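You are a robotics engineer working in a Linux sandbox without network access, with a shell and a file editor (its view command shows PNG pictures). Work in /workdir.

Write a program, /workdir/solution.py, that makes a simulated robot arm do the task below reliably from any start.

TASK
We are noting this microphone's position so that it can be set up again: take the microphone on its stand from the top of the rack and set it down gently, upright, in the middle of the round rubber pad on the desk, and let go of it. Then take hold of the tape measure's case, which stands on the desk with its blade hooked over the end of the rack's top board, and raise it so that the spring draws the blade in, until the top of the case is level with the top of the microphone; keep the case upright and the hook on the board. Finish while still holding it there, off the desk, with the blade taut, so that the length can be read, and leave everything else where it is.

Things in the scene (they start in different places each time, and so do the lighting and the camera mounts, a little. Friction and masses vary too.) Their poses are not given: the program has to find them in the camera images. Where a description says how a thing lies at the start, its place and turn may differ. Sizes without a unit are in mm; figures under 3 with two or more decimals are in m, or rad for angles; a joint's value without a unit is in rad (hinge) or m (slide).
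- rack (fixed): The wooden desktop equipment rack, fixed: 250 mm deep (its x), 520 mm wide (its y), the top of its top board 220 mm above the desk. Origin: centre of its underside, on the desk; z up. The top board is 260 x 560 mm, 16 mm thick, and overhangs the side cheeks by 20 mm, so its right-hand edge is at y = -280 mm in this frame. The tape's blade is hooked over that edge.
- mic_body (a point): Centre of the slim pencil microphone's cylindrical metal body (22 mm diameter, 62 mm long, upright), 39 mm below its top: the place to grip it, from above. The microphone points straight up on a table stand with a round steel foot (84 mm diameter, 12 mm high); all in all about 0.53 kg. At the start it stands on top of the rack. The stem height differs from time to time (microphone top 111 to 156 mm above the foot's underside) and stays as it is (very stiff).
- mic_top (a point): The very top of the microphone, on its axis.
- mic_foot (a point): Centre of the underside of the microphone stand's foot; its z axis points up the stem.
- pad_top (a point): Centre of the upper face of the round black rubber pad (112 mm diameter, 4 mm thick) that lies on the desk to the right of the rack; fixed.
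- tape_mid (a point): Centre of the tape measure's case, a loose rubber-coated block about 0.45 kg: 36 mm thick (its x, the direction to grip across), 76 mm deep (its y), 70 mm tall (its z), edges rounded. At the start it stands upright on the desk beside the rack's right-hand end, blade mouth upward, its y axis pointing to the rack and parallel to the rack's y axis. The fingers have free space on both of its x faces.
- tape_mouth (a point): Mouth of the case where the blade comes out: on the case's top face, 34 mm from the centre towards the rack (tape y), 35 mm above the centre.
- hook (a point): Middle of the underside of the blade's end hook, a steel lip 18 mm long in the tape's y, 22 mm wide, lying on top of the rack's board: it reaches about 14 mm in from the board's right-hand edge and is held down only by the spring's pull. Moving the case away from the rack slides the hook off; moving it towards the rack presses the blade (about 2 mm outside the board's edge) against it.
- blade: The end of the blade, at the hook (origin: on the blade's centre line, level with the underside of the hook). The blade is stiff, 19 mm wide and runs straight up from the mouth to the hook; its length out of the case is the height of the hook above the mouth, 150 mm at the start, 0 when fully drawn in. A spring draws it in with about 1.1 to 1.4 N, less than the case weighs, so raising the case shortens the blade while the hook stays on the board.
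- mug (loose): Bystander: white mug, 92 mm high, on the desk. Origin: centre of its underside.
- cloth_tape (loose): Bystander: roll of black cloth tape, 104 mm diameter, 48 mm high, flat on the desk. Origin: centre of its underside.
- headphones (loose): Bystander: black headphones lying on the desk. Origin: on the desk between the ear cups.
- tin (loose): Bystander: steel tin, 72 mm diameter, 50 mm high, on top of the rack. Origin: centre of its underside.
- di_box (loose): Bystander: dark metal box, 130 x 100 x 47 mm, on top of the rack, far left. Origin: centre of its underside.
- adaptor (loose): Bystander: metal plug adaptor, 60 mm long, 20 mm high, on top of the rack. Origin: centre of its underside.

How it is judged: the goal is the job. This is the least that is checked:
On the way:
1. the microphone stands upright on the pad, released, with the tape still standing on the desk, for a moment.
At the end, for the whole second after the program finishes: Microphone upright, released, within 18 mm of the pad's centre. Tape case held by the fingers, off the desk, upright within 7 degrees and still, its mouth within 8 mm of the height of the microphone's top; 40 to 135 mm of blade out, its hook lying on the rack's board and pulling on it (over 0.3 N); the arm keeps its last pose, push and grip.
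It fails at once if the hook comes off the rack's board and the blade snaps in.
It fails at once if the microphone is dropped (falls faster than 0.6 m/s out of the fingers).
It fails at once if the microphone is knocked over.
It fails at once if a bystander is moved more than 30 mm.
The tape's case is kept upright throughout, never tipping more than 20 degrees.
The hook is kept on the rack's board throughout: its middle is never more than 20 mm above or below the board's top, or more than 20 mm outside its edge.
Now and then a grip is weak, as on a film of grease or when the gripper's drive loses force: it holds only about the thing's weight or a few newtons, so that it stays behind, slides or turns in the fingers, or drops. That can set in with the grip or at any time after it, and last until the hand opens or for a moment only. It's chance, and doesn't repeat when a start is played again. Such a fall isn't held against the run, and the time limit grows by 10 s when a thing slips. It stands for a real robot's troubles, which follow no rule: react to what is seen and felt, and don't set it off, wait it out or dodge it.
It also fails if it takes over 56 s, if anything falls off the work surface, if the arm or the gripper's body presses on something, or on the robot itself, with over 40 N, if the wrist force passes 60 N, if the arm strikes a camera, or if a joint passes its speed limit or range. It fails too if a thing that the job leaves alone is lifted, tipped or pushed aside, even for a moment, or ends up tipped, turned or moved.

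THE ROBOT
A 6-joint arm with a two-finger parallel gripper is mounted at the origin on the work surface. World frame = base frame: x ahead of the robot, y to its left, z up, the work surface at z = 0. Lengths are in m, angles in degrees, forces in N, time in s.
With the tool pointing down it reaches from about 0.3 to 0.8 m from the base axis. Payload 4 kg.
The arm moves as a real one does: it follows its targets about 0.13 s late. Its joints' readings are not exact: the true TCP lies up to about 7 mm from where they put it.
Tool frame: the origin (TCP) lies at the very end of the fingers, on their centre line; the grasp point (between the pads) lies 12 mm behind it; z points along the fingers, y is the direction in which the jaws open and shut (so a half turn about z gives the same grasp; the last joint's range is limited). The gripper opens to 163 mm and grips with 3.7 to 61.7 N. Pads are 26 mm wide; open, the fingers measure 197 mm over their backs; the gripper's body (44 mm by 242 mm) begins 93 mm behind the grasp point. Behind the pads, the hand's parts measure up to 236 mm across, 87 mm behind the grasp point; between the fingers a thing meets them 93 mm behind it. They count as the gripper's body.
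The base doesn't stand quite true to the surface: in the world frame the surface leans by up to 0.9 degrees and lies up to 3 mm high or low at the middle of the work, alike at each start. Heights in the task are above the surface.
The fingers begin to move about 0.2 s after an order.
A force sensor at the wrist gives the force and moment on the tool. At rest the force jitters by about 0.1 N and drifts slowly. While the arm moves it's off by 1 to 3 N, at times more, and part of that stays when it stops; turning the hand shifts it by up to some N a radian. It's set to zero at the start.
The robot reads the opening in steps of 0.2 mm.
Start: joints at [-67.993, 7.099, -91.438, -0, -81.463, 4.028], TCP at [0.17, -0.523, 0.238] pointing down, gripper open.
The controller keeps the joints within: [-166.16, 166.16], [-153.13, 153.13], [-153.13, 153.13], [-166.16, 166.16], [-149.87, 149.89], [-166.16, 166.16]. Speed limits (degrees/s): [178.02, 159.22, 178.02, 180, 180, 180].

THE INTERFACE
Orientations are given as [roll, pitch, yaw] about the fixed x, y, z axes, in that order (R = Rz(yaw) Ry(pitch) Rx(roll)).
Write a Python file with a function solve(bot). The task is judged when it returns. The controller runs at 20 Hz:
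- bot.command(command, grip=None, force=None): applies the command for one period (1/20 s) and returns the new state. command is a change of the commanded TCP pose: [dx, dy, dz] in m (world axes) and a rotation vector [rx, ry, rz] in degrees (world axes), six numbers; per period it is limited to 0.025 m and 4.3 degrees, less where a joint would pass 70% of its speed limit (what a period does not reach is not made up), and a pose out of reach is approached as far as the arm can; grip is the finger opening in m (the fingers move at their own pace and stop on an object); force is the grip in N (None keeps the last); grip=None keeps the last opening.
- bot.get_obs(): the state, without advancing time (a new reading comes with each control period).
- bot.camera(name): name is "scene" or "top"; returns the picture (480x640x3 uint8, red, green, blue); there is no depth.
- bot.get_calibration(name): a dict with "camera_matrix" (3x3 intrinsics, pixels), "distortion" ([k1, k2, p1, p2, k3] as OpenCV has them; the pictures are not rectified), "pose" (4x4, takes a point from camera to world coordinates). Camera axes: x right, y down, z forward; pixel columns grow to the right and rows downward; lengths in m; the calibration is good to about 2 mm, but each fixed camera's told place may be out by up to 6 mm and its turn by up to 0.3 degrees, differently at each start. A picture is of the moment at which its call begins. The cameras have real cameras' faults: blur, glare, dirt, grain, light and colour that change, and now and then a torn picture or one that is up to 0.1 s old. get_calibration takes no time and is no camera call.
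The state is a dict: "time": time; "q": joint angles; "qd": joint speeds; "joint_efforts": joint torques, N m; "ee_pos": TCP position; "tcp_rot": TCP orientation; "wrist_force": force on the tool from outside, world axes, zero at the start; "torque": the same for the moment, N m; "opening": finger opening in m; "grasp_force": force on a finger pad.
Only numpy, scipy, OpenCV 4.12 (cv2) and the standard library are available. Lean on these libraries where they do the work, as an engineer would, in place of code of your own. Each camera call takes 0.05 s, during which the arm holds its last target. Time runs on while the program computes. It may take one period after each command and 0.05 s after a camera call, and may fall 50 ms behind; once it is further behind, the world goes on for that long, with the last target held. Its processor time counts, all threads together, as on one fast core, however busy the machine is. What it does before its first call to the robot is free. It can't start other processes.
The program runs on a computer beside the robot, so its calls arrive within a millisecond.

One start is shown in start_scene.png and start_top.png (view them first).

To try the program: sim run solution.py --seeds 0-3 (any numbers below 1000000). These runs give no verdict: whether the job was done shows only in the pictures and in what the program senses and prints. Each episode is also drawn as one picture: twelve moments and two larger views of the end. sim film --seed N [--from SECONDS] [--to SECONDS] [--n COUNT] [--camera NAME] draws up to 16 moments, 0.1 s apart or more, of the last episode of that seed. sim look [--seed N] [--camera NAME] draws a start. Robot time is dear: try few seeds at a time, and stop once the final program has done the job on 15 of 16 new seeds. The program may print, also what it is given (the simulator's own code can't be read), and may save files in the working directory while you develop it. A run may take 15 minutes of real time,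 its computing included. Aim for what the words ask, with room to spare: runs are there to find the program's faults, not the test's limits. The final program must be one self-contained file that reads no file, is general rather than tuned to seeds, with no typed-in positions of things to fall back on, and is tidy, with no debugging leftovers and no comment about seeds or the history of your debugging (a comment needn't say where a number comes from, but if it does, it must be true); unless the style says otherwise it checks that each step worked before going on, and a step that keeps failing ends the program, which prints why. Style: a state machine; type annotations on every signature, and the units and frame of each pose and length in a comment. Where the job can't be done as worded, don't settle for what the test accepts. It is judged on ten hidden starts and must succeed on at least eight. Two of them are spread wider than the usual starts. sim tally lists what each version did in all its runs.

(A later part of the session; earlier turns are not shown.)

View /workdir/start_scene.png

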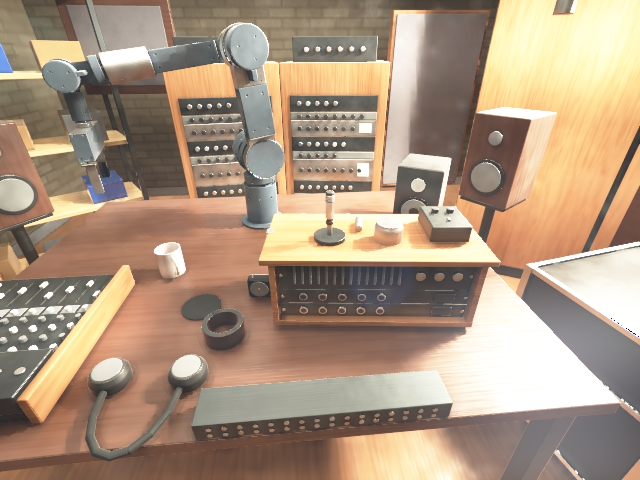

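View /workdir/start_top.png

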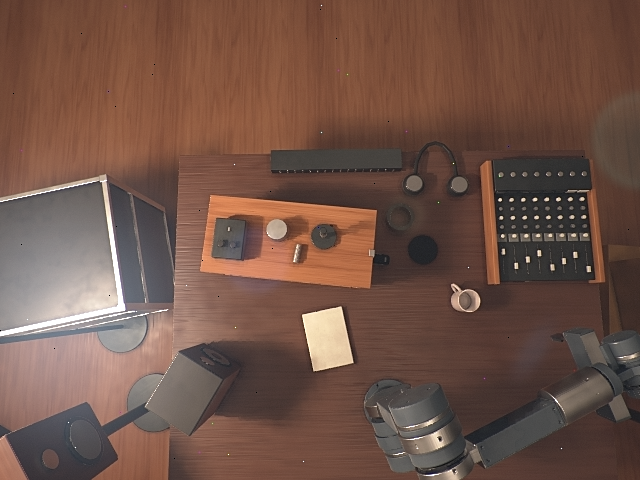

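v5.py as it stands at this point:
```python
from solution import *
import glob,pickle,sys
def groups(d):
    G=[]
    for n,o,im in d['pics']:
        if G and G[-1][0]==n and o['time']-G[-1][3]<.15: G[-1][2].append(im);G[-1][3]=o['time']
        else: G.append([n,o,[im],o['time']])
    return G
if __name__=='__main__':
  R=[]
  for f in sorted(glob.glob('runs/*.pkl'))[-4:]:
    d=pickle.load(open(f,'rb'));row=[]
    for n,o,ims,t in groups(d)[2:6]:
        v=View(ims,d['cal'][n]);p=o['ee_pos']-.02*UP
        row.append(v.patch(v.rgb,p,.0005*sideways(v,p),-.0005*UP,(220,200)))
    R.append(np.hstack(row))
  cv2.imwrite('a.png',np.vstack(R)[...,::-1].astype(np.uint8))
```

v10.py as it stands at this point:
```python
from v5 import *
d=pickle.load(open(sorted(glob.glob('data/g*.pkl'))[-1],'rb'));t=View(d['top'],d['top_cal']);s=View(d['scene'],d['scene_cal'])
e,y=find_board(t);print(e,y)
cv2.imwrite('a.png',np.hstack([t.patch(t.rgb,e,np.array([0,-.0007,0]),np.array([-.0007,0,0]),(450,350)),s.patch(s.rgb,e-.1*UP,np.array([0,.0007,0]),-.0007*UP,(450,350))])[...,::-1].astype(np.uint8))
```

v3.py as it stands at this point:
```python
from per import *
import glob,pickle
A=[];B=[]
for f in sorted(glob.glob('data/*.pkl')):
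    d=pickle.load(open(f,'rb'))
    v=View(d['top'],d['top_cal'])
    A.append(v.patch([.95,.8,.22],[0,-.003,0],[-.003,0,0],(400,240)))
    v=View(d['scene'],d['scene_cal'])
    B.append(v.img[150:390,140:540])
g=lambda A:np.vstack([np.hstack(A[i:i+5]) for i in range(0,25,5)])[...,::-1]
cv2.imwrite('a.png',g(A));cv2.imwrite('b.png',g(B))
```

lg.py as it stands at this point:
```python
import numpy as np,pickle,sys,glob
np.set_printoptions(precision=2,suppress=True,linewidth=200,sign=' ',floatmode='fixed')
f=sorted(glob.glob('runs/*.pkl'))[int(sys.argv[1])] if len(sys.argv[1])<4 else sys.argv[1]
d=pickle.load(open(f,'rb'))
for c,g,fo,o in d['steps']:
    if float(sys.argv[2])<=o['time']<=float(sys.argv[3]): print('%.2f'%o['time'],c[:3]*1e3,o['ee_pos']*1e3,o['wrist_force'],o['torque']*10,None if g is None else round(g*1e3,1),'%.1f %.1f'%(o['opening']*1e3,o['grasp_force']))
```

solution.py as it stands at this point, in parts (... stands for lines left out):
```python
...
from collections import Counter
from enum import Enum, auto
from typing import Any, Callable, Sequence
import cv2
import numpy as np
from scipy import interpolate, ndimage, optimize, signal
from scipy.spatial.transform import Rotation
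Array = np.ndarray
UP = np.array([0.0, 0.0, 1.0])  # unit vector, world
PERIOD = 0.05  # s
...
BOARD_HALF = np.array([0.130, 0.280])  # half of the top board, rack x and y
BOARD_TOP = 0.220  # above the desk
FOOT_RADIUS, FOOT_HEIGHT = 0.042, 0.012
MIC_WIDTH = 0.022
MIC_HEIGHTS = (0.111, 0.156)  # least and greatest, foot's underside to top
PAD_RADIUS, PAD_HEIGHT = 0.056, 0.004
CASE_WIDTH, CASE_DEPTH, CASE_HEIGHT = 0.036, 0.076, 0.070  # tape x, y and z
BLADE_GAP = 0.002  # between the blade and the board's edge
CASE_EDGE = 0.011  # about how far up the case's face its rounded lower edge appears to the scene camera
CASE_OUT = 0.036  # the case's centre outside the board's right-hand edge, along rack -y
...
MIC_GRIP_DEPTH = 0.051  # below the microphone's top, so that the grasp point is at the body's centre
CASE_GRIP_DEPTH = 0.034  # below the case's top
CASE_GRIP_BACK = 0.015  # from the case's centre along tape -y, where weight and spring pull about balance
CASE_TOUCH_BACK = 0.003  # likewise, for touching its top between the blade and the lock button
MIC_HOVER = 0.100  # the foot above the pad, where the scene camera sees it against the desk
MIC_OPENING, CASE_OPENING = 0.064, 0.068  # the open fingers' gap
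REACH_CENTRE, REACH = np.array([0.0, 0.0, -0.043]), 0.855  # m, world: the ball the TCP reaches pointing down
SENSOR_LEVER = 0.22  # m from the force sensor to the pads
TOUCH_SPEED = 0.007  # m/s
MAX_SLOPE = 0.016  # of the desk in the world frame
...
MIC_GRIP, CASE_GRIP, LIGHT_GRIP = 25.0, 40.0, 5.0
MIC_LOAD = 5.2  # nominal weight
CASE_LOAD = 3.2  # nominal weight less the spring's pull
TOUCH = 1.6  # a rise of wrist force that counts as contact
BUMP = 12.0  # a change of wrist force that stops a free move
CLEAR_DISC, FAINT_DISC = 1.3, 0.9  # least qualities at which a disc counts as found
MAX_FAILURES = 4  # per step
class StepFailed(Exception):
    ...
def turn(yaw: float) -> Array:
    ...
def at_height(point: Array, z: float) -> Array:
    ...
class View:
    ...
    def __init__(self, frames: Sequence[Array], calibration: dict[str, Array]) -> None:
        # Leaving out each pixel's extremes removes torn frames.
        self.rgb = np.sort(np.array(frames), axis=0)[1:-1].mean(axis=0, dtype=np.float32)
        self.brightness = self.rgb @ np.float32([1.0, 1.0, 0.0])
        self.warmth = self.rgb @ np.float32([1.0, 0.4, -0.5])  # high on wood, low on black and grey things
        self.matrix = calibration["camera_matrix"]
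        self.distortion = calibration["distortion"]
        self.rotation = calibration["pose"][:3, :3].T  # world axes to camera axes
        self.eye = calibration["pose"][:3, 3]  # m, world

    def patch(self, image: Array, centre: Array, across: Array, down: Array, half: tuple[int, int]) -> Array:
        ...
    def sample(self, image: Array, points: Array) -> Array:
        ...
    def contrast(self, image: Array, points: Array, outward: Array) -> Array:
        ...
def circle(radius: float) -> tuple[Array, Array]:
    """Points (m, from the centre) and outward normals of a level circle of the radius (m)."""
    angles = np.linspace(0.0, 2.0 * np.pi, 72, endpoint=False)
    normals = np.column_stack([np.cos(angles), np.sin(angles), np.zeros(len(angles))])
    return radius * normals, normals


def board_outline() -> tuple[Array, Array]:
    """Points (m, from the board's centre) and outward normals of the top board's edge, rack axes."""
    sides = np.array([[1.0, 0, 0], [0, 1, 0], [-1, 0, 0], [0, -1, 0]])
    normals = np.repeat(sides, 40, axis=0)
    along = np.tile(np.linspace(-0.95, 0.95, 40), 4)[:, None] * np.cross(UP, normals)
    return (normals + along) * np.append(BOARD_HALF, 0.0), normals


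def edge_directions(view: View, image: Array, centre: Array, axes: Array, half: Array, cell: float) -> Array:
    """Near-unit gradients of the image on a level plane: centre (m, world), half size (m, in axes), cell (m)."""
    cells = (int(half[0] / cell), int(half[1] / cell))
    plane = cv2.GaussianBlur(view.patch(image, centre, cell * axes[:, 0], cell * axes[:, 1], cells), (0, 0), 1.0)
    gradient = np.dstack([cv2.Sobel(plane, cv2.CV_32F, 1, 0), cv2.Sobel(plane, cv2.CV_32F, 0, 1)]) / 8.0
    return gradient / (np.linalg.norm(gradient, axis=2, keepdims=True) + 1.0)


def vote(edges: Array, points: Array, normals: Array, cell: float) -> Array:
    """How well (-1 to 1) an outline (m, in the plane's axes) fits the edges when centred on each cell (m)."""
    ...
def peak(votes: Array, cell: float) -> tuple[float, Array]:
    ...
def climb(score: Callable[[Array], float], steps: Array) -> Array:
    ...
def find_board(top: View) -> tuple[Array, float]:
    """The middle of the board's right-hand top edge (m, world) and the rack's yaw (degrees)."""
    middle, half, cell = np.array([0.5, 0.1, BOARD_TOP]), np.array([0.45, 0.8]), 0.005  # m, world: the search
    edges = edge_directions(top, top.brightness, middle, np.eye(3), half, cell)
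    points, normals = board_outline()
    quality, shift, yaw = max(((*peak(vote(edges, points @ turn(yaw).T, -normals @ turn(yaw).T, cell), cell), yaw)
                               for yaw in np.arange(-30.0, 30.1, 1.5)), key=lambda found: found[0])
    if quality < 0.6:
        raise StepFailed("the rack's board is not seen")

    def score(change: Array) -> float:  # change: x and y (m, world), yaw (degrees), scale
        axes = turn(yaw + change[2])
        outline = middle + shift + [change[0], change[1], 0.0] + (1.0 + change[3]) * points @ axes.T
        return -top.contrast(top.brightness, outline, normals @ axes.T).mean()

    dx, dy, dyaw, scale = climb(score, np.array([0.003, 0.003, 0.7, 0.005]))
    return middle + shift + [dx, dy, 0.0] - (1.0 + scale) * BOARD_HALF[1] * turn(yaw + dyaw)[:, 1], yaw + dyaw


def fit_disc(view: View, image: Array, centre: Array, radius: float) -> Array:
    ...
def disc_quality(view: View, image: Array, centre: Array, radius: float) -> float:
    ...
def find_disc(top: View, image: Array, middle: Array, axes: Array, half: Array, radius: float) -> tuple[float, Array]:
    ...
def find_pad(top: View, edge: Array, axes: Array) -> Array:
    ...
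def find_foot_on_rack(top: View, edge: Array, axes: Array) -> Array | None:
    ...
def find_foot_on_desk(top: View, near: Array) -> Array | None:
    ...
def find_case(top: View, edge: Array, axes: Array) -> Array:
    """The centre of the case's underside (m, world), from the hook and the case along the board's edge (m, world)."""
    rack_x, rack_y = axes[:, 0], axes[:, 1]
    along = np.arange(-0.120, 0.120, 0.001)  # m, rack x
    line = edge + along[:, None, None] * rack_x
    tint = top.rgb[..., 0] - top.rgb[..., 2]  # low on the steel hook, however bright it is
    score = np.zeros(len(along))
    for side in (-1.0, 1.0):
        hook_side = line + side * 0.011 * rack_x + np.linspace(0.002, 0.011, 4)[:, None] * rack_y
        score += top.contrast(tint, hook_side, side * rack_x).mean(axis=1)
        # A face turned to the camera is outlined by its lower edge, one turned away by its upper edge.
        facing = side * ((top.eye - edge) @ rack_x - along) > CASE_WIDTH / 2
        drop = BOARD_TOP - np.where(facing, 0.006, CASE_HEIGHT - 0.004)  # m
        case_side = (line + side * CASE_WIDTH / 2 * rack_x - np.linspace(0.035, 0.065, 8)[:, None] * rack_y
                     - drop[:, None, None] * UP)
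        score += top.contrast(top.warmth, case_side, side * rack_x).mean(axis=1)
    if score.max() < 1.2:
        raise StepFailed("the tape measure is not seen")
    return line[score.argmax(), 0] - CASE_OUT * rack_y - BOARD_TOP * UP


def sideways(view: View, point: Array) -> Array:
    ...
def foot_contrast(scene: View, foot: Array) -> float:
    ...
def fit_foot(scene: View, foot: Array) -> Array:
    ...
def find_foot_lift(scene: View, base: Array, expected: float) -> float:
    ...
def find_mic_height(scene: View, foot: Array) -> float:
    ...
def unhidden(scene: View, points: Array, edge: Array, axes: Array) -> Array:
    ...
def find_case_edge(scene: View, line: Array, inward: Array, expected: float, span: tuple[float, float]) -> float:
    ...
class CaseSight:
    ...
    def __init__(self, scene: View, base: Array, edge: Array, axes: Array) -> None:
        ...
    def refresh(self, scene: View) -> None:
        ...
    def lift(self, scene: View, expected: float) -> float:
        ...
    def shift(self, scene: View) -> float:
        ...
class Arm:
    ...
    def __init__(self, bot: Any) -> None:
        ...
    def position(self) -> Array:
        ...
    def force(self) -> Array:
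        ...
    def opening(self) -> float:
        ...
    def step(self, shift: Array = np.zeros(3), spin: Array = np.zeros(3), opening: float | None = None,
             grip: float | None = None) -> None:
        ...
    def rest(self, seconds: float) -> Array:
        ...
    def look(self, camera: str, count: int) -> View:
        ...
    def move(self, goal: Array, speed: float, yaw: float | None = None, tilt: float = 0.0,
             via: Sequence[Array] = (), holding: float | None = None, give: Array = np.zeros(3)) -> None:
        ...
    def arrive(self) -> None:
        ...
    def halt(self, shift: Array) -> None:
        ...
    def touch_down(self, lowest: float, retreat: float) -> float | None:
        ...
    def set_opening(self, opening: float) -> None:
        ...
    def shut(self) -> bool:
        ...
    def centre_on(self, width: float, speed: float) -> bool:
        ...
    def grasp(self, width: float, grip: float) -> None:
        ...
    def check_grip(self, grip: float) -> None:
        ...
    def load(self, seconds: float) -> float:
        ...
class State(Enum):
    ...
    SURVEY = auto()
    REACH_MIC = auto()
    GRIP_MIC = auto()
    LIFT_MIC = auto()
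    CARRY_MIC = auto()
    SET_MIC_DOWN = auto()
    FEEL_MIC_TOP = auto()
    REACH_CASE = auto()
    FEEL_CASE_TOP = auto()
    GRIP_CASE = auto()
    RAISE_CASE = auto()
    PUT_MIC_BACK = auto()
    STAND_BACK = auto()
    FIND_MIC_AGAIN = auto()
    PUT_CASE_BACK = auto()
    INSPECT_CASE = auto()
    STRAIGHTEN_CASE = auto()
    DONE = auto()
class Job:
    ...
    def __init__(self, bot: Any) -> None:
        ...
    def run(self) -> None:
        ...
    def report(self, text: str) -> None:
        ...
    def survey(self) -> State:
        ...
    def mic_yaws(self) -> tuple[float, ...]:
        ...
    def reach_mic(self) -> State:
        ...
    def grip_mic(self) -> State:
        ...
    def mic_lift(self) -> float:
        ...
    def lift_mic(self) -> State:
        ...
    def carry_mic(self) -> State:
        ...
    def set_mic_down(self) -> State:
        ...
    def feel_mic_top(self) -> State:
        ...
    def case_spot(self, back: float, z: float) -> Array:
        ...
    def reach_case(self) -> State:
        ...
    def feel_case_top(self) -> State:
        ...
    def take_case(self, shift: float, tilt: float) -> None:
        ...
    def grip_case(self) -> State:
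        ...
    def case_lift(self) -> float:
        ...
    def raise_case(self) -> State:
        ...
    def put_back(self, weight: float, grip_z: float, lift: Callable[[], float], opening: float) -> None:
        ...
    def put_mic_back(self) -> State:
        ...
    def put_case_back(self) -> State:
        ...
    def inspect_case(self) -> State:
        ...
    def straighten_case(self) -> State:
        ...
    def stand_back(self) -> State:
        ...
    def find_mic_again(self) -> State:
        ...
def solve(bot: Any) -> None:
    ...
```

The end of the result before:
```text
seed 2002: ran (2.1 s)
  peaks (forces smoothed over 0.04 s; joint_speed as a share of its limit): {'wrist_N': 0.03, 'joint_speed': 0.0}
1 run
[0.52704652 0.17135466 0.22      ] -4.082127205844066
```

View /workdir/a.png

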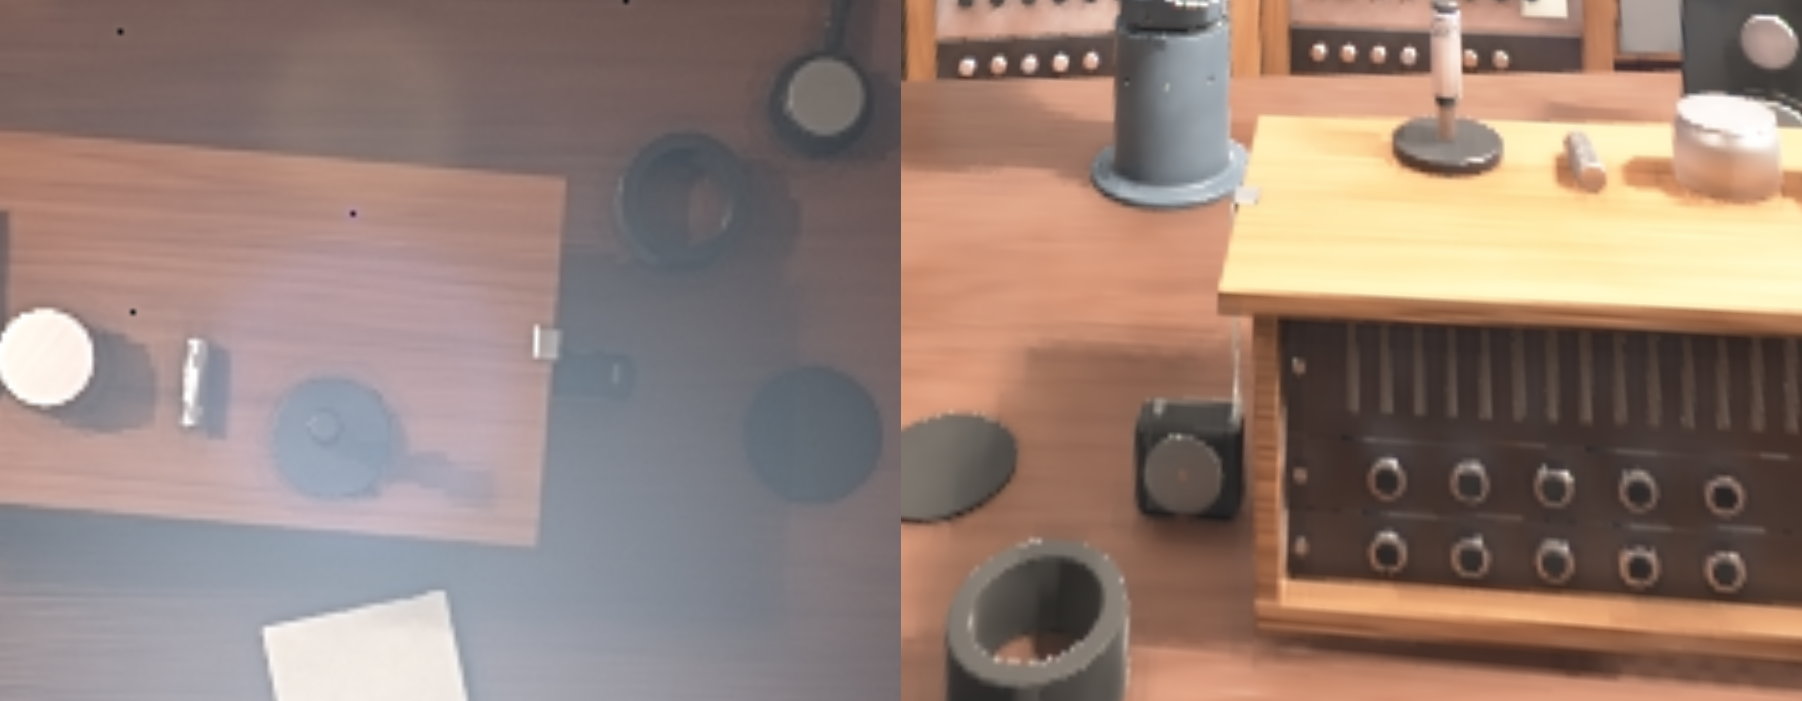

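```bash
cd /workdir; cat > v10.py <<'E'
from v5 import *
d=pickle.load(open(sorted(glob.glob('data/g*.pkl'))[-1],'rb'));top=View(d['top'],d['top_cal'])
middle, half, cell = np.array([0.5, 0.1, BOARD_TOP]), np.array([0.45, 0.8]), 0.005
P,N=board_outline()
for im in (top.brightness,top.warmth,top.rgb[...,0]-top.rgb[...,2]):
    e=edge_directions(top,im,middle,np.eye(3),half,cell)
    v=np.max([vote(e,P@turn(y).T,-N@turn(y).T,cell) for y in np.arange(-30,30.1,1.5)],0)
    for k in range(3):
        q,s=peak(v,cell);print('%.2f'%q,(middle+s)[:2],end='; ');cv2.circle(v,cv2.minMaxLoc(v)[3],5,0,-1)
    print()
cv2.imwrite('a.png',np.hstack([cv2.resize(top.rgb[100:400,100:500],None,fx=2,fy=2),cv2.resize(np.dstack([top.warmth]*3)[100:400,100:500],None,fx=2,fy=2)])[...,::-1].clip(0,255).astype(np.uint8))
E
python3 v10.py
```

View /workdir/a.png

```text
0.71 [0.55 0.45]; 0.71 [0.54 0.35]; 0.62 [0.335 0.45 ]; 
0.77 [0.545 0.375]; 0.69 [0.545 0.445]; 0.62 [0.54 0.35]; 
0.90 [0.54 0.38]; 0.63 [0.545 0.45 ]; 0.47 [ 0.525 -0.06 ];
```

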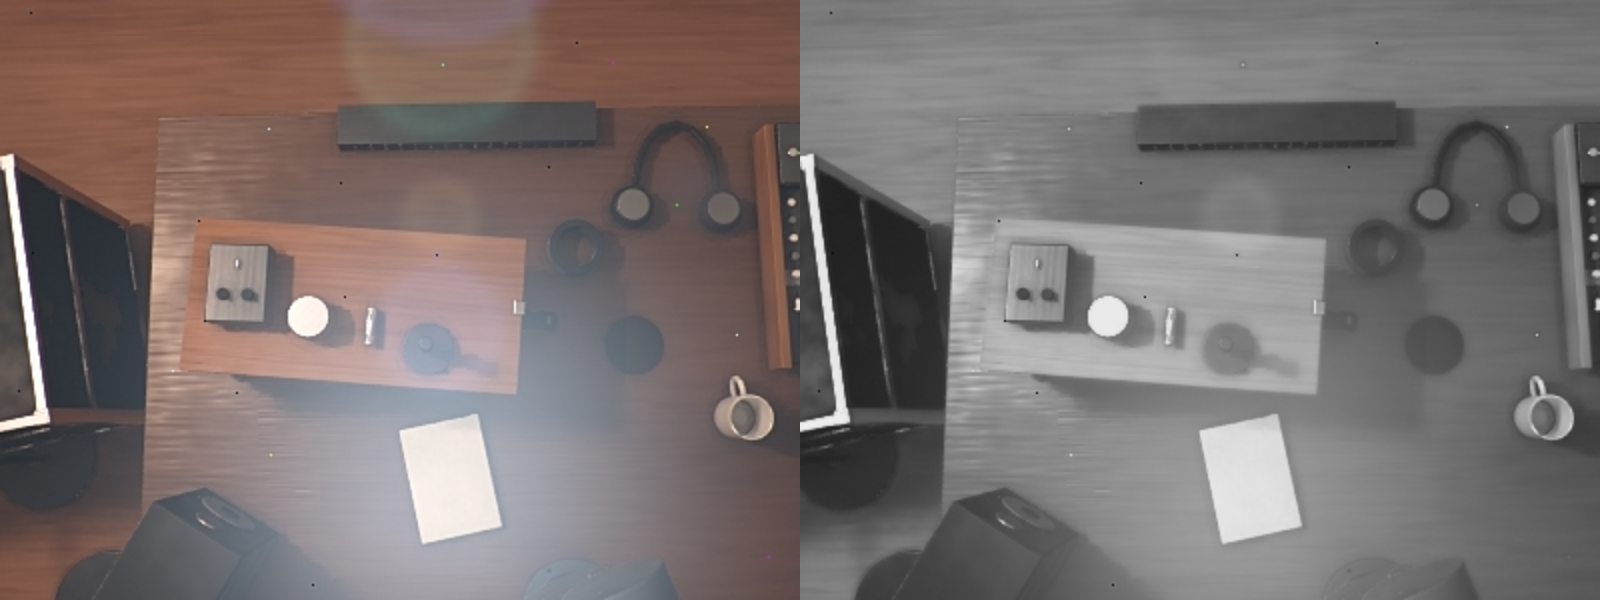

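```bash
cd /workdir; cp solution.py old/sol_v1.py; python3 - <<'E'
s=open('solution.py').read()
def rep(a,b):
    global s
    assert a in s,a
    s=s.replace(a,b)
def between(a,b,new):
    global s
    i=s.index(a);j=s.index(b,i);s=s[:i]+new+s[j:]
rep('''        self.matrix = calibration''','''        self.tint = self.rgb @ np.float32([1.0, 0.0, -1.0])  # high on wood, low on grey things however bright
        self.matrix = calibration''')
between("def board_outline","def edge_directions",'''def board_outline() -> tuple[Array, Array]:
    """Points (m, from the board's centre) and outward normals of the top board's edge, rack axes.

    The right-hand end, which places the tape measure, has the most points.
    """
    sides = np.array([[1.0, 0, 0], [0, 1, 0], [-1, 0, 0], [0, -1, 0]])
    counts = (40, 24, 40, 56)
    normals = np.repeat(sides, counts, axis=0)
    along = np.concatenate([np.linspace(-0.95, 0.95, count) for count in counts])[:, None] * np.cross(UP, normals)
    return (normals + along) * np.append(BOARD_HALF, 0.0), normals


''')
between("    edges = edge_directions(top, top.brightness","    if quality < 0.6",'''    points, normals = board_outline()
    found = []
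    for image in (top.brightness, top.tint):  # a sheen on the desk can spoil the one, overexposure the other
        edges = edge_directions(top, image, middle, np.eye(3), half, cell)
        for yaw in np.arange(-30.0, 30.1, 1.5):
            votes = vote(edges, points @ turn(yaw).T, -normals @ turn(yaw).T, cell)
            found.append((*peak(votes, cell), yaw, image))
    quality, shift, yaw, image = max(found, key=lambda candidate: candidate[0])
''')
rep("-top.contrast(top.brightness, outline","-top.contrast(image, outline")
rep("    tint = top.rgb[..., 0] - top.rgb[..., 2]  # low on the steel hook, however bright it is\n","")
rep("top.contrast(tint,","top.contrast(top.tint,")
open('solution.py','w').write(s)
E
cat > v11.py <<'E'
from v5 import *
import solution as S, importlib.util,time
sp=importlib.util.spec_from_file_location('o','old/sol_v1.py');O=importlib.util.module_from_spec(sp);sp.loader.exec_module(O)
np.set_printoptions(precision=1,suppress=True)
middle, half, cell = np.array([0.5, 0.1, BOARD_TOP]), np.array([0.45, 0.8]), 0.005
P,N=board_outline();seen=set()
for f in sorted(glob.glob('data/*.pkl'))+sorted(glob.glob('runs/*.pkl')):
    d=pickle.load(open(f,'rb'))
    if 'pics' in d: G=groups(d);top=View(G[0][2],d['cal']['top'])
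    else: top=View(d['top'],d['top_cal'])
    if top.eye.tobytes() in seen: continue
    seen.add(top.eye.tobytes())
    t=time.process_time();edge,yaw=find_board(top);t=time.process_time()-t;eo,yo=O.find_board(top);ax=turn(yaw);c=edge+.28*ax[:,1];out=[]
    for im in (top.brightness,top.tint):
        e=edge_directions(top,im,middle,np.eye(3),half,cell)
        v=np.max([vote(e,P@turn(y).T,-N@turn(y).T,cell) for y in np.arange(-30,30.1,1.5)],0)
        u=tuple((np.rint((c-middle)[:2]/cell)+np.array(v.shape[::-1])//2).astype(int))
        tt=v[u[1]-2:u[1]+3,u[0]-2:u[0]+3].max();cv2.circle(v,u,4,0,-1);out.append('%.2f/%.2f'%(tt,v.max()))
    L={}
    def tr(fr,ev,a):
        if ev=='return' and fr.f_code.co_name=='find_case': L.update(fr.f_locals)
    sys.setprofile(tr)
    try: find_case(top,edge,ax)
    except StepFailed: pass
    sys.setprofile(None);sc=L['score'];i=sc.argmax()
    qm=find_disc(top,top.warmth,c+.01*UP,ax,BOARD_HALF-.02,.042)[0];qp=find_disc(top,top.warmth,at_height(edge-.27*ax[:,1],.004),ax,np.array([.25,.19]),.056)[0]
    print(*out,(edge-eo)[:2]*1e3,'%.1f'%(yaw-yo),'case %.2f/%.2f at %d'%(sc[i],sc[abs(np.arange(len(sc))-i)>12].max(),i-120),'mic %.2f pad %.2f t %.2f'%(qm,qp,t))
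E
python3 v11.py
```

```text
0.97/0.73 0.92/0.72 [-0.1 -0.2] -0.0 case 4.94/0.72 at -46 mic 1.73 pad 1.70 t 1.00
0.97/0.60 0.91/0.65 [ 0.3 -0.2] 0.1 case 7.21/1.20 at -43 mic 1.69 pad 1.73 t 0.94
0.98/0.60 0.93/0.76 [ 0.5 -0.3] 0.1 case 5.58/1.64 at 3 mic 1.73 pad 1.68 t 1.04
0.98/0.62 0.91/0.73 [0.3 0. ] 0.0 case 5.23/1.42 at -24 mic 1.74 pad 1.82 t 0.94
0.94/0.76 0.92/0.75 [ 0.8 -0.8] 0.2 case 5.44/1.79 at 24 mic 1.49 pad 1.60 t 1.07
0.97/0.66 0.82/0.61 [ 0.1 -0.2] -0.0 case 5.03/1.26 at -44 mic 1.70 pad 1.59 t 1.07
0.97/0.62 0.92/0.61 [-0.1  0.1] -0.0 case 5.81/1.39 at 29 mic 1.67 pad 1.66 t 0.91
0.97/0.68 0.90/0.75 [-0.1  0.1] -0.0 case 5.71/2.79 at 11 mic 1.68 pad 1.69 t 1.07
0.96/0.59 0.91/0.63 [-0.1 -0.1] 0.0 case 5.90/1.52 at -20 mic 1.69 pad 1.70 t 1.04
0.94/0.63 0.25/0.57 [ 0.  -0.4] -0.0 case 5.26/1.93 at 18 mic 1.73 pad 1.57 t 1.03
0.95/0.68 0.91/0.66 [ 0.4 -0.2] 0.1 case 6.09/0.93 at -18 mic 1.72 pad 1.72 t 0.98
0.98/0.74 0.90/0.68 [-0.2 -0.1] -0.0 case 5.73/1.40 at 19 mic 1.72 pad 1.74 t 0.99
0.84/0.63 0.75/0.50 [ 0.1 -0.1] 0.0 case 4.72/0.93 at -35 mic 1.67 pad 1.58 t 0.93
0.95/0.65 0.92/0.73 [ 0.3 -0. ] 0.1 case 2.61/0.85 at -42 mic 1.64 pad 1.63 t 1.01
0.95/0.64 0.94/0.73 [-0.5 -0.3] -0.1 case 5.52/1.01 at 8 mic 1.71 pad 1.61 t 1.01
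0.97/0.65 0.94/0.62 [ 0.2 -0.1] 0.1 case 6.44/0.69 at 2 mic 1.75 pad 1.68 t 0.98
0.97/0.62 0.91/0.57 [-0.4  0.3] -0.2 case 4.60/2.28 at 11 mic 1.69 pad 1.73 t 1.02
0.97/0.67 0.92/0.61 [ 0.4 -0.2] 0.2 case 5.96/1.14 at -5 mic 1.73 pad 1.76 t 1.02
0.90/0.65 0.12/0.49 [0.2 0.2] 0.0 case 4.53/2.86 at 36 mic 1.75 pad 1.85 t 1.01
0.98/0.68 0.92/0.69 [-0.1 -0.2] -0.0 case 5.91/0.48 at -22 mic 1.77 pad 1.68 t 1.03
0.97/0.71 0.92/0.74 [ 0. -0.] 0.1 case 5.08/0.93 at -15 mic 1.70 pad 1.74 t 1.02
0.97/0.70 0.89/0.62 [ 0.4 -0.1] 0.1 case 8.37/0.68 at -8 mic 1.63 pad 1.77 t 1.00
0.98/0.62 0.66/0.61 [-0.1 -0.1] -0.0 case 5.40/1.39 at 11 mic 1.80 pad 1.66 t 1.01
0.98/0.67 0.92/0.73 [ 0.1 -0. ] -0.0 case 5.08/1.83 at 15 mic 1.74 pad 1.74 t 1.00
0.97/0.60 0.94/0.69 [ 0.  -0.1] -0.0 case 4.01/2.26 at 6 mic 1.73 pad 1.60 t 1.02
0.73/0.69 0.90/0.54 [ -8.3 -70.7] -0.6 case 1.86/0.32 at 13 mic 1.51 pad 1.47 t 0.99
0.97/0.68 0.78/0.61 [ 0.  -0.1] 0.0 case 5.63/1.58 at 2 mic 1.69 pad 1.67 t 1.08
0.98/0.60 0.92/0.68 [-0. -0.] 0.0 case 5.84/1.12 at -24 mic 1.73 pad 1.73 t 1.02
0.96/0.65 0.94/0.72 [ 0.3 -0.3] 0.1 case 5.25/1.25 at 16 mic 1.76 pad 1.63 t 1.00
0.97/0.66 0.94/0.75 [-0.1  0.1] -0.0 case 4.26/1.34 at 38 mic 1.74 pad 1.67 t 1.05
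0.98/0.65 0.94/0.65 [-0.4 -0. ] -0.1 case 5.21/1.85 at 39 mic 1.73 pad 1.63 t 1.19
0.98/0.66 0.94/0.70 [ 0.3 -0.1] 0.0 case 4.76/1.98 at -18 mic 1.73 pad 1.66 t 1.06
0.97/0.67 0.87/0.63 [-0.  0.] -0.0 case 6.31/1.05 at -6 mic 1.75 pad 1.63 t 1.03
0.96/0.67 0.90/0.66 [-0.9 -0.1] -0.3 case 4.74/1.04 at -14 mic 1.74 pad 1.64 t 1.14
0.97/0.67 0.93/0.56 [-0. -0.] -0.0 case 4.22/0.53 at -27 mic 1.71 pad 1.64 t 1.01
0.93/0.74 0.80/0.68 [ 0.3 -0.3] 0.0 case 6.67/1.61 at 3 mic 1.74 pad 1.70 t 1.04
0.96/0.70 0.93/0.62 [ 0.2 -0.2] 0.1 case 5.28/1.41 at -25 mic 1.76 pad 1.67 t 1.13
0.98/0.70 0.94/0.73 [ 0.2 -0. ] 0.1 case 4.79/1.64 at -17 mic 1.69 pad 1.68 t 1.00
0.97/0.59 0.94/0.63 [ 0.5 -0. ] 0.1 case 5.20/1.39 at -41 mic 1.66 pad 1.72 t 1.08
0.97/0.65 0.93/0.61 [ 0.2 -0.1] 0.0 case 6.27/0.72 at -6 mic 1.74 pad 1.73 t 1.14
0.97/0.65 0.95/0.60 [-0.1 -0.1] -0.0 case 3.92/1.31 at -49 mic 1.73 pad 1.46 t 1.09
0.96/0.63 0.92/0.67 [-0.1 -0.2] -0.0 case 4.71/1.24 at -15 mic 1.70 pad 1.70 t 0.99
```

```bash
cd /workdir; sed -i 's/if quality < 0.6:/if quality < 0.7:/; s/np.arange(-0.120, 0.120, 0.001)/np.arange(-0.108, 0.108, 0.001)/' solution.py; sim run solution.py --seeds 2002,3000-3007 | grep -v drawn
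```

```text
seed 2002: ran (33.78 s, 0.63 s of it while the program computed)
  peaks (forces smoothed over 0.04 s; joint_speed as a share of its limit): {'wrist_N': 9.3, 'joint_speed': 0.42}
  printed:
      0.0 s  rack, pad, tape measure and microphone found; it looks 116 mm tall
     22.2 s  the microphone stands on the pad, its top at z = 115 mm
     32.5 s  done: case raised 50 mm, +0.8 mm from level by the arm, -1.0 mm behind the hand by sight, 3.9 N carried
seed 3000: ran (32.91 s, 0.71 s of it while the program computed)
  peaks (forces smoothed over 0.04 s; joint_speed as a share of its limit): {'wrist_N': 8.29, 'joint_speed': 0.42}
  printed:
      0.0 s  rack, pad, tape measure and microphone found; it looks 111 mm tall
     20.4 s  the microphone stands on the pad, its top at z = 111 mm
     31.6 s  done: case raised 48 mm, +1.3 mm from level by the arm, +3.5 mm behind the hand by sight, 3.3 N carried
seed 3001: ran (33.54 s, 0.59 s of it while the program computed)
  peaks (forces smoothed over 0.04 s; joint_speed as a share of its limit): {'wrist_N': 9.09, 'joint_speed': 0.42}
  printed:
      0.0 s  rack, pad, tape measure and microphone found; it looks 142 mm tall
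     21.3 s  the microphone stands on the pad, its top at z = 141 mm
     32.2 s  done: case raised 76 mm, +1.2 mm from level by the arm, -1.5 mm behind the hand by sight, 3.1 N carried
seed 3002: ran (33.72 s, 0.62 s of it while the program computed)
  peaks (forces smoothed over 0.04 s; joint_speed as a share of its limit): {'wrist_N': 11.38, 'joint_speed': 0.42}
  printed:
      0.0 s  rack, pad, tape measure and microphone found; it looks 121 mm tall
     21.9 s  the microphone stands on the pad, its top at z = 120 mm
     32.4 s  done: case raised 56 mm, +0.8 mm from level by the arm, -0.5 mm behind the hand by sight, 3.7 N carried
seed 3003: ran (31.14 s, 0.64 s of it while the program computed)
  peaks (forces smoothed over 0.04 s; joint_speed as a share of its limit): {'wrist_N': 11.66, 'joint_speed': 0.42}
  printed:
      0.0 s  rack, pad, tape measure and microphone found; it looks 111 mm tall
     20.4 s  the microphone stands on the pad, its top at z = 112 mm
     29.8 s  done: case raised 43 mm, -1.6 mm from level by the arm, -3.5 mm behind the hand by sight, 3.5 N carried
seed 3004: ran (33.18 s, 0.68 s of it while the program computed)
  peaks (forces smoothed over 0.04 s; joint_speed as a share of its limit): {'wrist_N': 11.88, 'joint_speed': 0.42}
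  printed:
      0.0 s  rack, pad, tape measure and microphone found; it looks 135 mm tall
     21.3 s  the microphone stands on the pad, its top at z = 135 mm
     31.9 s  done: case raised 70 mm, +1.1 mm from level by the arm, -1.0 mm behind the hand by sight, 3.7 N carried
seed 3005: ran (34.06 s, 0.71 s of it while the program computed)
  peaks (forces smoothed over 0.04 s; joint_speed as a share of its limit): {'wrist_N': 7.67, 'joint_speed': 0.42}
  printed:
      0.0 s  rack, pad, tape measure and microphone found; it looks 131 mm tall
     22.1 s  the microphone stands on the pad, its top at z = 133 mm
     32.8 s  done: case raised 68 mm, +0.8 mm from level by the arm, +0.5 mm behind the hand by sight, 3.0 N carried
seed 3006: ran (33.24 s, 0.64 s of it while the program computed)
  peaks (forces smoothed over 0.04 s; joint_speed as a share of its limit): {'wrist_N': 9.78, 'joint_speed': 0.42}
  printed:
      0.0 s  rack, pad, tape measure and microphone found; it looks 111 mm tall
     21.7 s  the microphone stands on the pad, its top at z = 110 mm
     31.9 s  done: case raised 45 mm, +1.2 mm from level by the arm, -1.0 mm behind the hand by sight, 3.0 N carried
seed 3007: ran (32.66 s, 0.61 s of it while the program computed)
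  peaks (forces smoothed over 0.04 s; joint_speed as a share of its limit): {'wrist_N': 9.47, 'joint_speed': 0.42}
  printed:
      0.0 s  rack, pad, tape measure and microphone found; it looks 150 mm tall
     20.9 s  the microphone stands on the pad, its top at z = 149 mm
     31.4 s  done: case raised 81 mm, -1.7 mm from level by the arm, -1.5 mm behind the hand by sight, 4.4 N carried
9 run
```

```bash
cd /workdir; sim run solution.py --seeds 3008-3015 | grep -v drawn; python3 - <<'E'
import cv2,glob,numpy as np,os
T=[]
for s in range(3000,3016):
    f=max(glob.glob(f'pics/film_*_{s}.png'),key=os.path.getmtime);im=cv2.imread(f)
    a=cv2.resize(im[855:1005,760:920],None,fx=2,fy=2,interpolation=cv2.INTER_CUBIC);b=cv2.resize(im[850:1000,320:430],None,fx=2,fy=2,interpolation=cv2.INTER_CUBIC)
    t=np.hstack([a,b]);cv2.putText(t,str(s),(5,20),0,.7,(0,255,255),2);T.append(t)
cv2.imwrite('a.png',np.vstack([np.hstack(T[i:i+4]) for i in range(0,16,4)]))
E
sim tally | tail -15
```

View /workdir/a.png

```text
seed 3008: ran (31.95 s, 0.8 s of it while the program computed)
  peaks (forces smoothed over 0.04 s; joint_speed as a share of its limit): {'wrist_N': 9.77, 'joint_speed': 0.42}
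  printed:
      0.0 s  rack, pad, tape measure and microphone found; it looks 130 mm tall
     20.4 s  the microphone stands on the pad, its top at z = 131 mm
     30.6 s  done: case raised 64 mm, -1.7 mm from level by the arm, -2.0 mm behind the hand by sight, 3.1 N carried
seed 3009: ran (34.37 s, 0.77 s of it while the program computed)
  peaks (forces smoothed over 0.04 s; joint_speed as a share of its limit): {'wrist_N': 9.46, 'joint_speed': 0.42}
  printed:
      0.0 s  rack, pad, tape measure and microphone found; it looks 148 mm tall
     21.4 s  the microphone stands on the pad, its top at z = 147 mm
     33.1 s  done: case raised 82 mm, +1.1 mm from level by the arm, -2.0 mm behind the hand by sight, 4.1 N carried
seed 3010: ran (32.31 s, 0.86 s of it while the program computed)
  peaks (forces smoothed over 0.04 s; joint_speed as a share of its limit): {'wrist_N': 10.45, 'joint_speed': 0.42}
  printed:
      0.0 s  rack, pad, tape measure and microphone found; it looks 126 mm tall
     21.0 s  the microphone stands on the pad, its top at z = 127 mm
     31.0 s  done: case raised 60 mm, -1.8 mm from level by the arm, -2.0 mm behind the hand by sight, 3.9 N carried
seed 3011: ran (32.84 s, 0.74 s of it while the program computed)
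  peaks (forces smoothed over 0.04 s; joint_speed as a share of its limit): {'wrist_N': 11.96, 'joint_speed': 0.42}
  printed:
      0.0 s  rack, pad, tape measure and microphone found; it looks 149 mm tall
     20.8 s  the microphone stands on the pad, its top at z = 147 mm
     31.5 s  done: case raised 81 mm, -1.0 mm from level by the arm, -2.5 mm behind the hand by sight, 3.9 N carried
seed 3012: ran (33.52 s, 0.67 s of it while the program computed)
  peaks (forces smoothed over 0.04 s; joint_speed as a share of its limit): {'wrist_N': 11.04, 'joint_speed': 0.42}
  printed:
      0.0 s  rack, pad, tape measure and microphone found; it looks 116 mm tall
     21.0 s  the microphone stands on the pad, its top at z = 115 mm
     32.2 s  done: case raised 52 mm, +1.1 mm from level by the arm, -1.0 mm behind the hand by sight, 4.2 N carried
seed 3013: ran (33.47 s, 0.62 s of it while the program computed)
  peaks (forces smoothed over 0.04 s; joint_speed as a share of its limit): {'wrist_N': 7.24, 'joint_speed': 0.42}
  printed:
      0.0 s  rack, pad, tape measure and microphone found; it looks 131 mm tall
     20.6 s  the microphone stands on the pad, its top at z = 131 mm
     32.2 s  done: case raised 67 mm, +0.8 mm from level by the arm, -0.5 mm behind the hand by sight, 2.9 N carried
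seed 3014: ran (33.24 s, 0.69 s of it while the program computed)
  peaks (forces smoothed over 0.04 s; joint_speed as a share of its limit): {'wrist_N': 10.2, 'joint_speed': 0.42}
  printed:
      0.0 s  rack, pad, tape measure and microphone found; it looks 126 mm tall
     21.5 s  the microphone stands on the pad, its top at z = 128 mm
     31.9 s  done: case raised 64 mm, +0.9 mm from level by the arm, -1.5 mm behind the hand by sight, 4.1 N carried
seed 3015: ran (32.3 s, 0.65 s of it while the program computed)
  peaks (forces smoothed over 0.04 s; joint_speed as a share of its limit): {'wrist_N': 11.4, 'joint_speed': 0.42}
  printed:
      0.0 s  rack, pad, tape measure and microphone found; it looks 129 mm tall
     20.5 s  the microphone stands on the pad, its top at z = 130 mm
     31.0 s  done: case raised 63 mm, -1.4 mm from level by the arm, -0.0 mm behind the hand by sight, 4.0 N carried
8 run
versions 1-5: 31 runs
version 6, dev2.py: 4 runs, on seeds 7,13,17,22; peak wrist force 18 N, highest fall 0 mm, largest shift of a thing to be left alone 0 mm
version 7, dev.py: 8 runs, on seeds 100-107; peak wrist force 11 N, highest fall 0 mm, largest shift of a thing to be left alone 0 mm
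version 8, dev_micstay.py: 1 runs, on seeds 108; peak wrist force 11 N, highest fall 0 mm, largest shift of a thing to be left alone 0 mm
version 9, dev_micdrop.py: 1 runs, on seeds 109; peak wrist force 13 N, highest fall 71 mm, largest shift of a thing to be left alone 0 mm
version 10, dev_casedrop.py: 1 runs, on seeds 110; peak wrist force 16 N, highest fall 25 mm, largest shift of a thing to be left alone 0 mm
version 11, dev_caseslide.py: 1 runs, on seeds 111; peak wrist force 7 N, highest fall 4 mm, largest shift of a thing to be left alone 0 mm
version 12, dev_casedrop.py: 1 runs, on seeds 110; peak wrist force 10 N, highest fall 21 mm, largest shift of a thing to be left alone 0 mm
version 13, dev_micmid.py: 2 runs, on seeds 112-113; peak wrist force 11 N, highest fall 179 mm, largest shift of a thing to be left alone 0 mm
version 14, dev_casedrop.py: 3 runs, on seeds 110,114-115; peak wrist force 18 N, highest fall 27 mm, largest shift of a thing to be left alone 0 mm
version 15, solution.py: 8 runs, on seeds 2000-2007; peak wrist force 61 N, highest fall 0 mm, largest shift of a thing to be left alone 0 mm
version 16, grab.py: 1 runs, on seeds 2002; peak wrist force 0 N, highest fall 0 mm, largest shift of a thing to be left alone 0 mm
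version 17, solution.py as it stands: 17 runs, on seeds 2002,3000-3015; peak wrist force 12 N, highest fall 0 mm, largest shift of a thing to be left alone 0 mm
```

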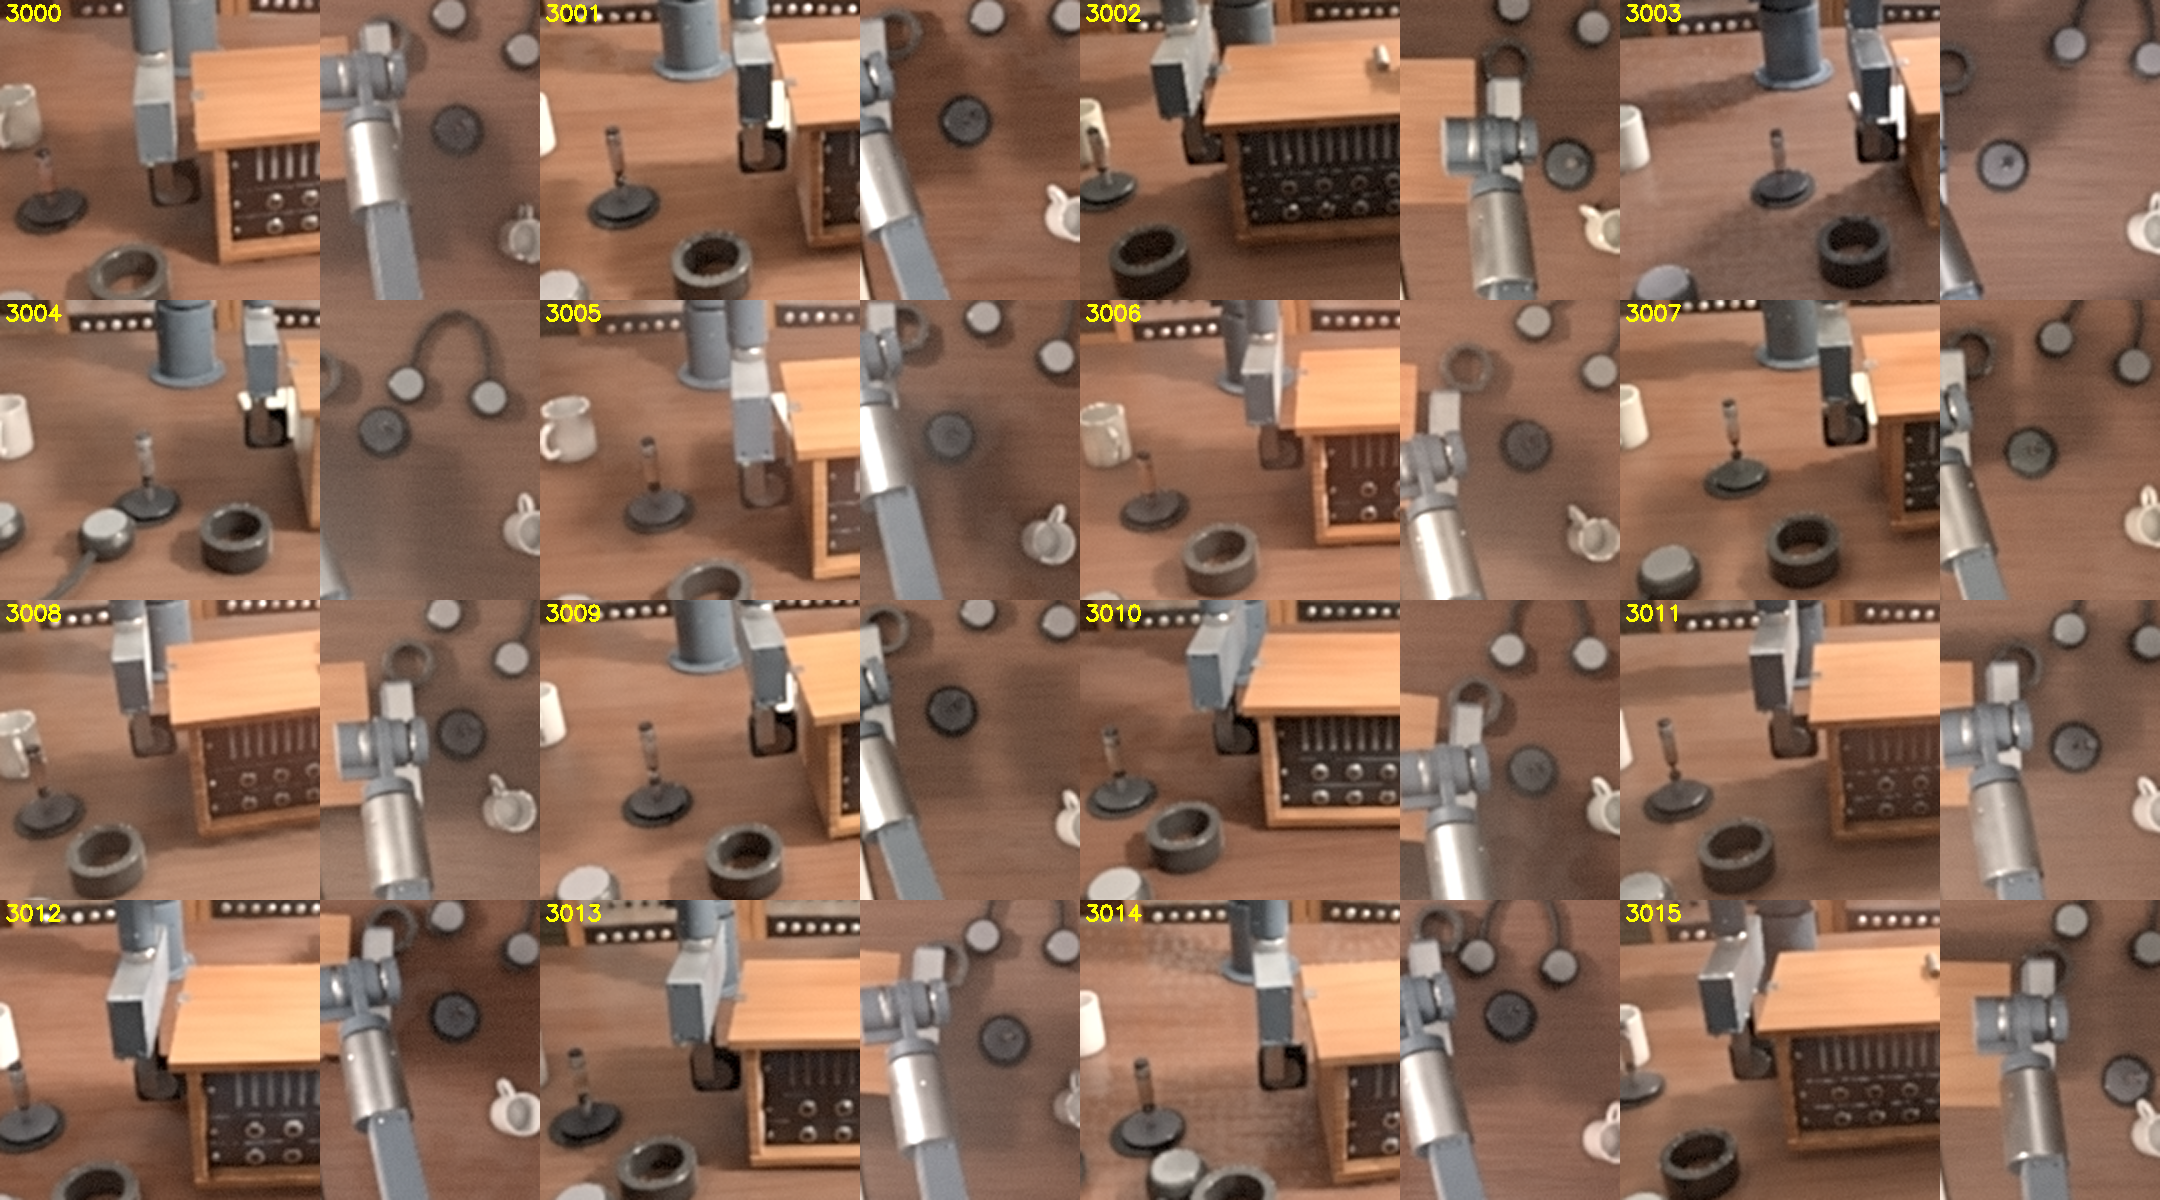

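```bash
cd /workdir; python3 - <<'E'
import ast
s=open('solution.py').read()
for n in ast.walk(ast.parse(s)):
    if isinstance(n,ast.FunctionDef) and (n.returns is None or any(a.annotation is None and a.arg!='self' for a in n.args.args)): print('unannotated',n.name)
print(len(s.splitlines()),'lines')
E
grep -niE 'DBG|seed|todo|open\(|pickle' solution.py; rm -rf dev*.py exp*.py v*.py inj.py wrap.py per.py k.py lg.py grab.py a.png b.png old runs data __pycache__; ls
```

```text
881 lines
pics
solution.py
start_scene.png
start_top.png
```

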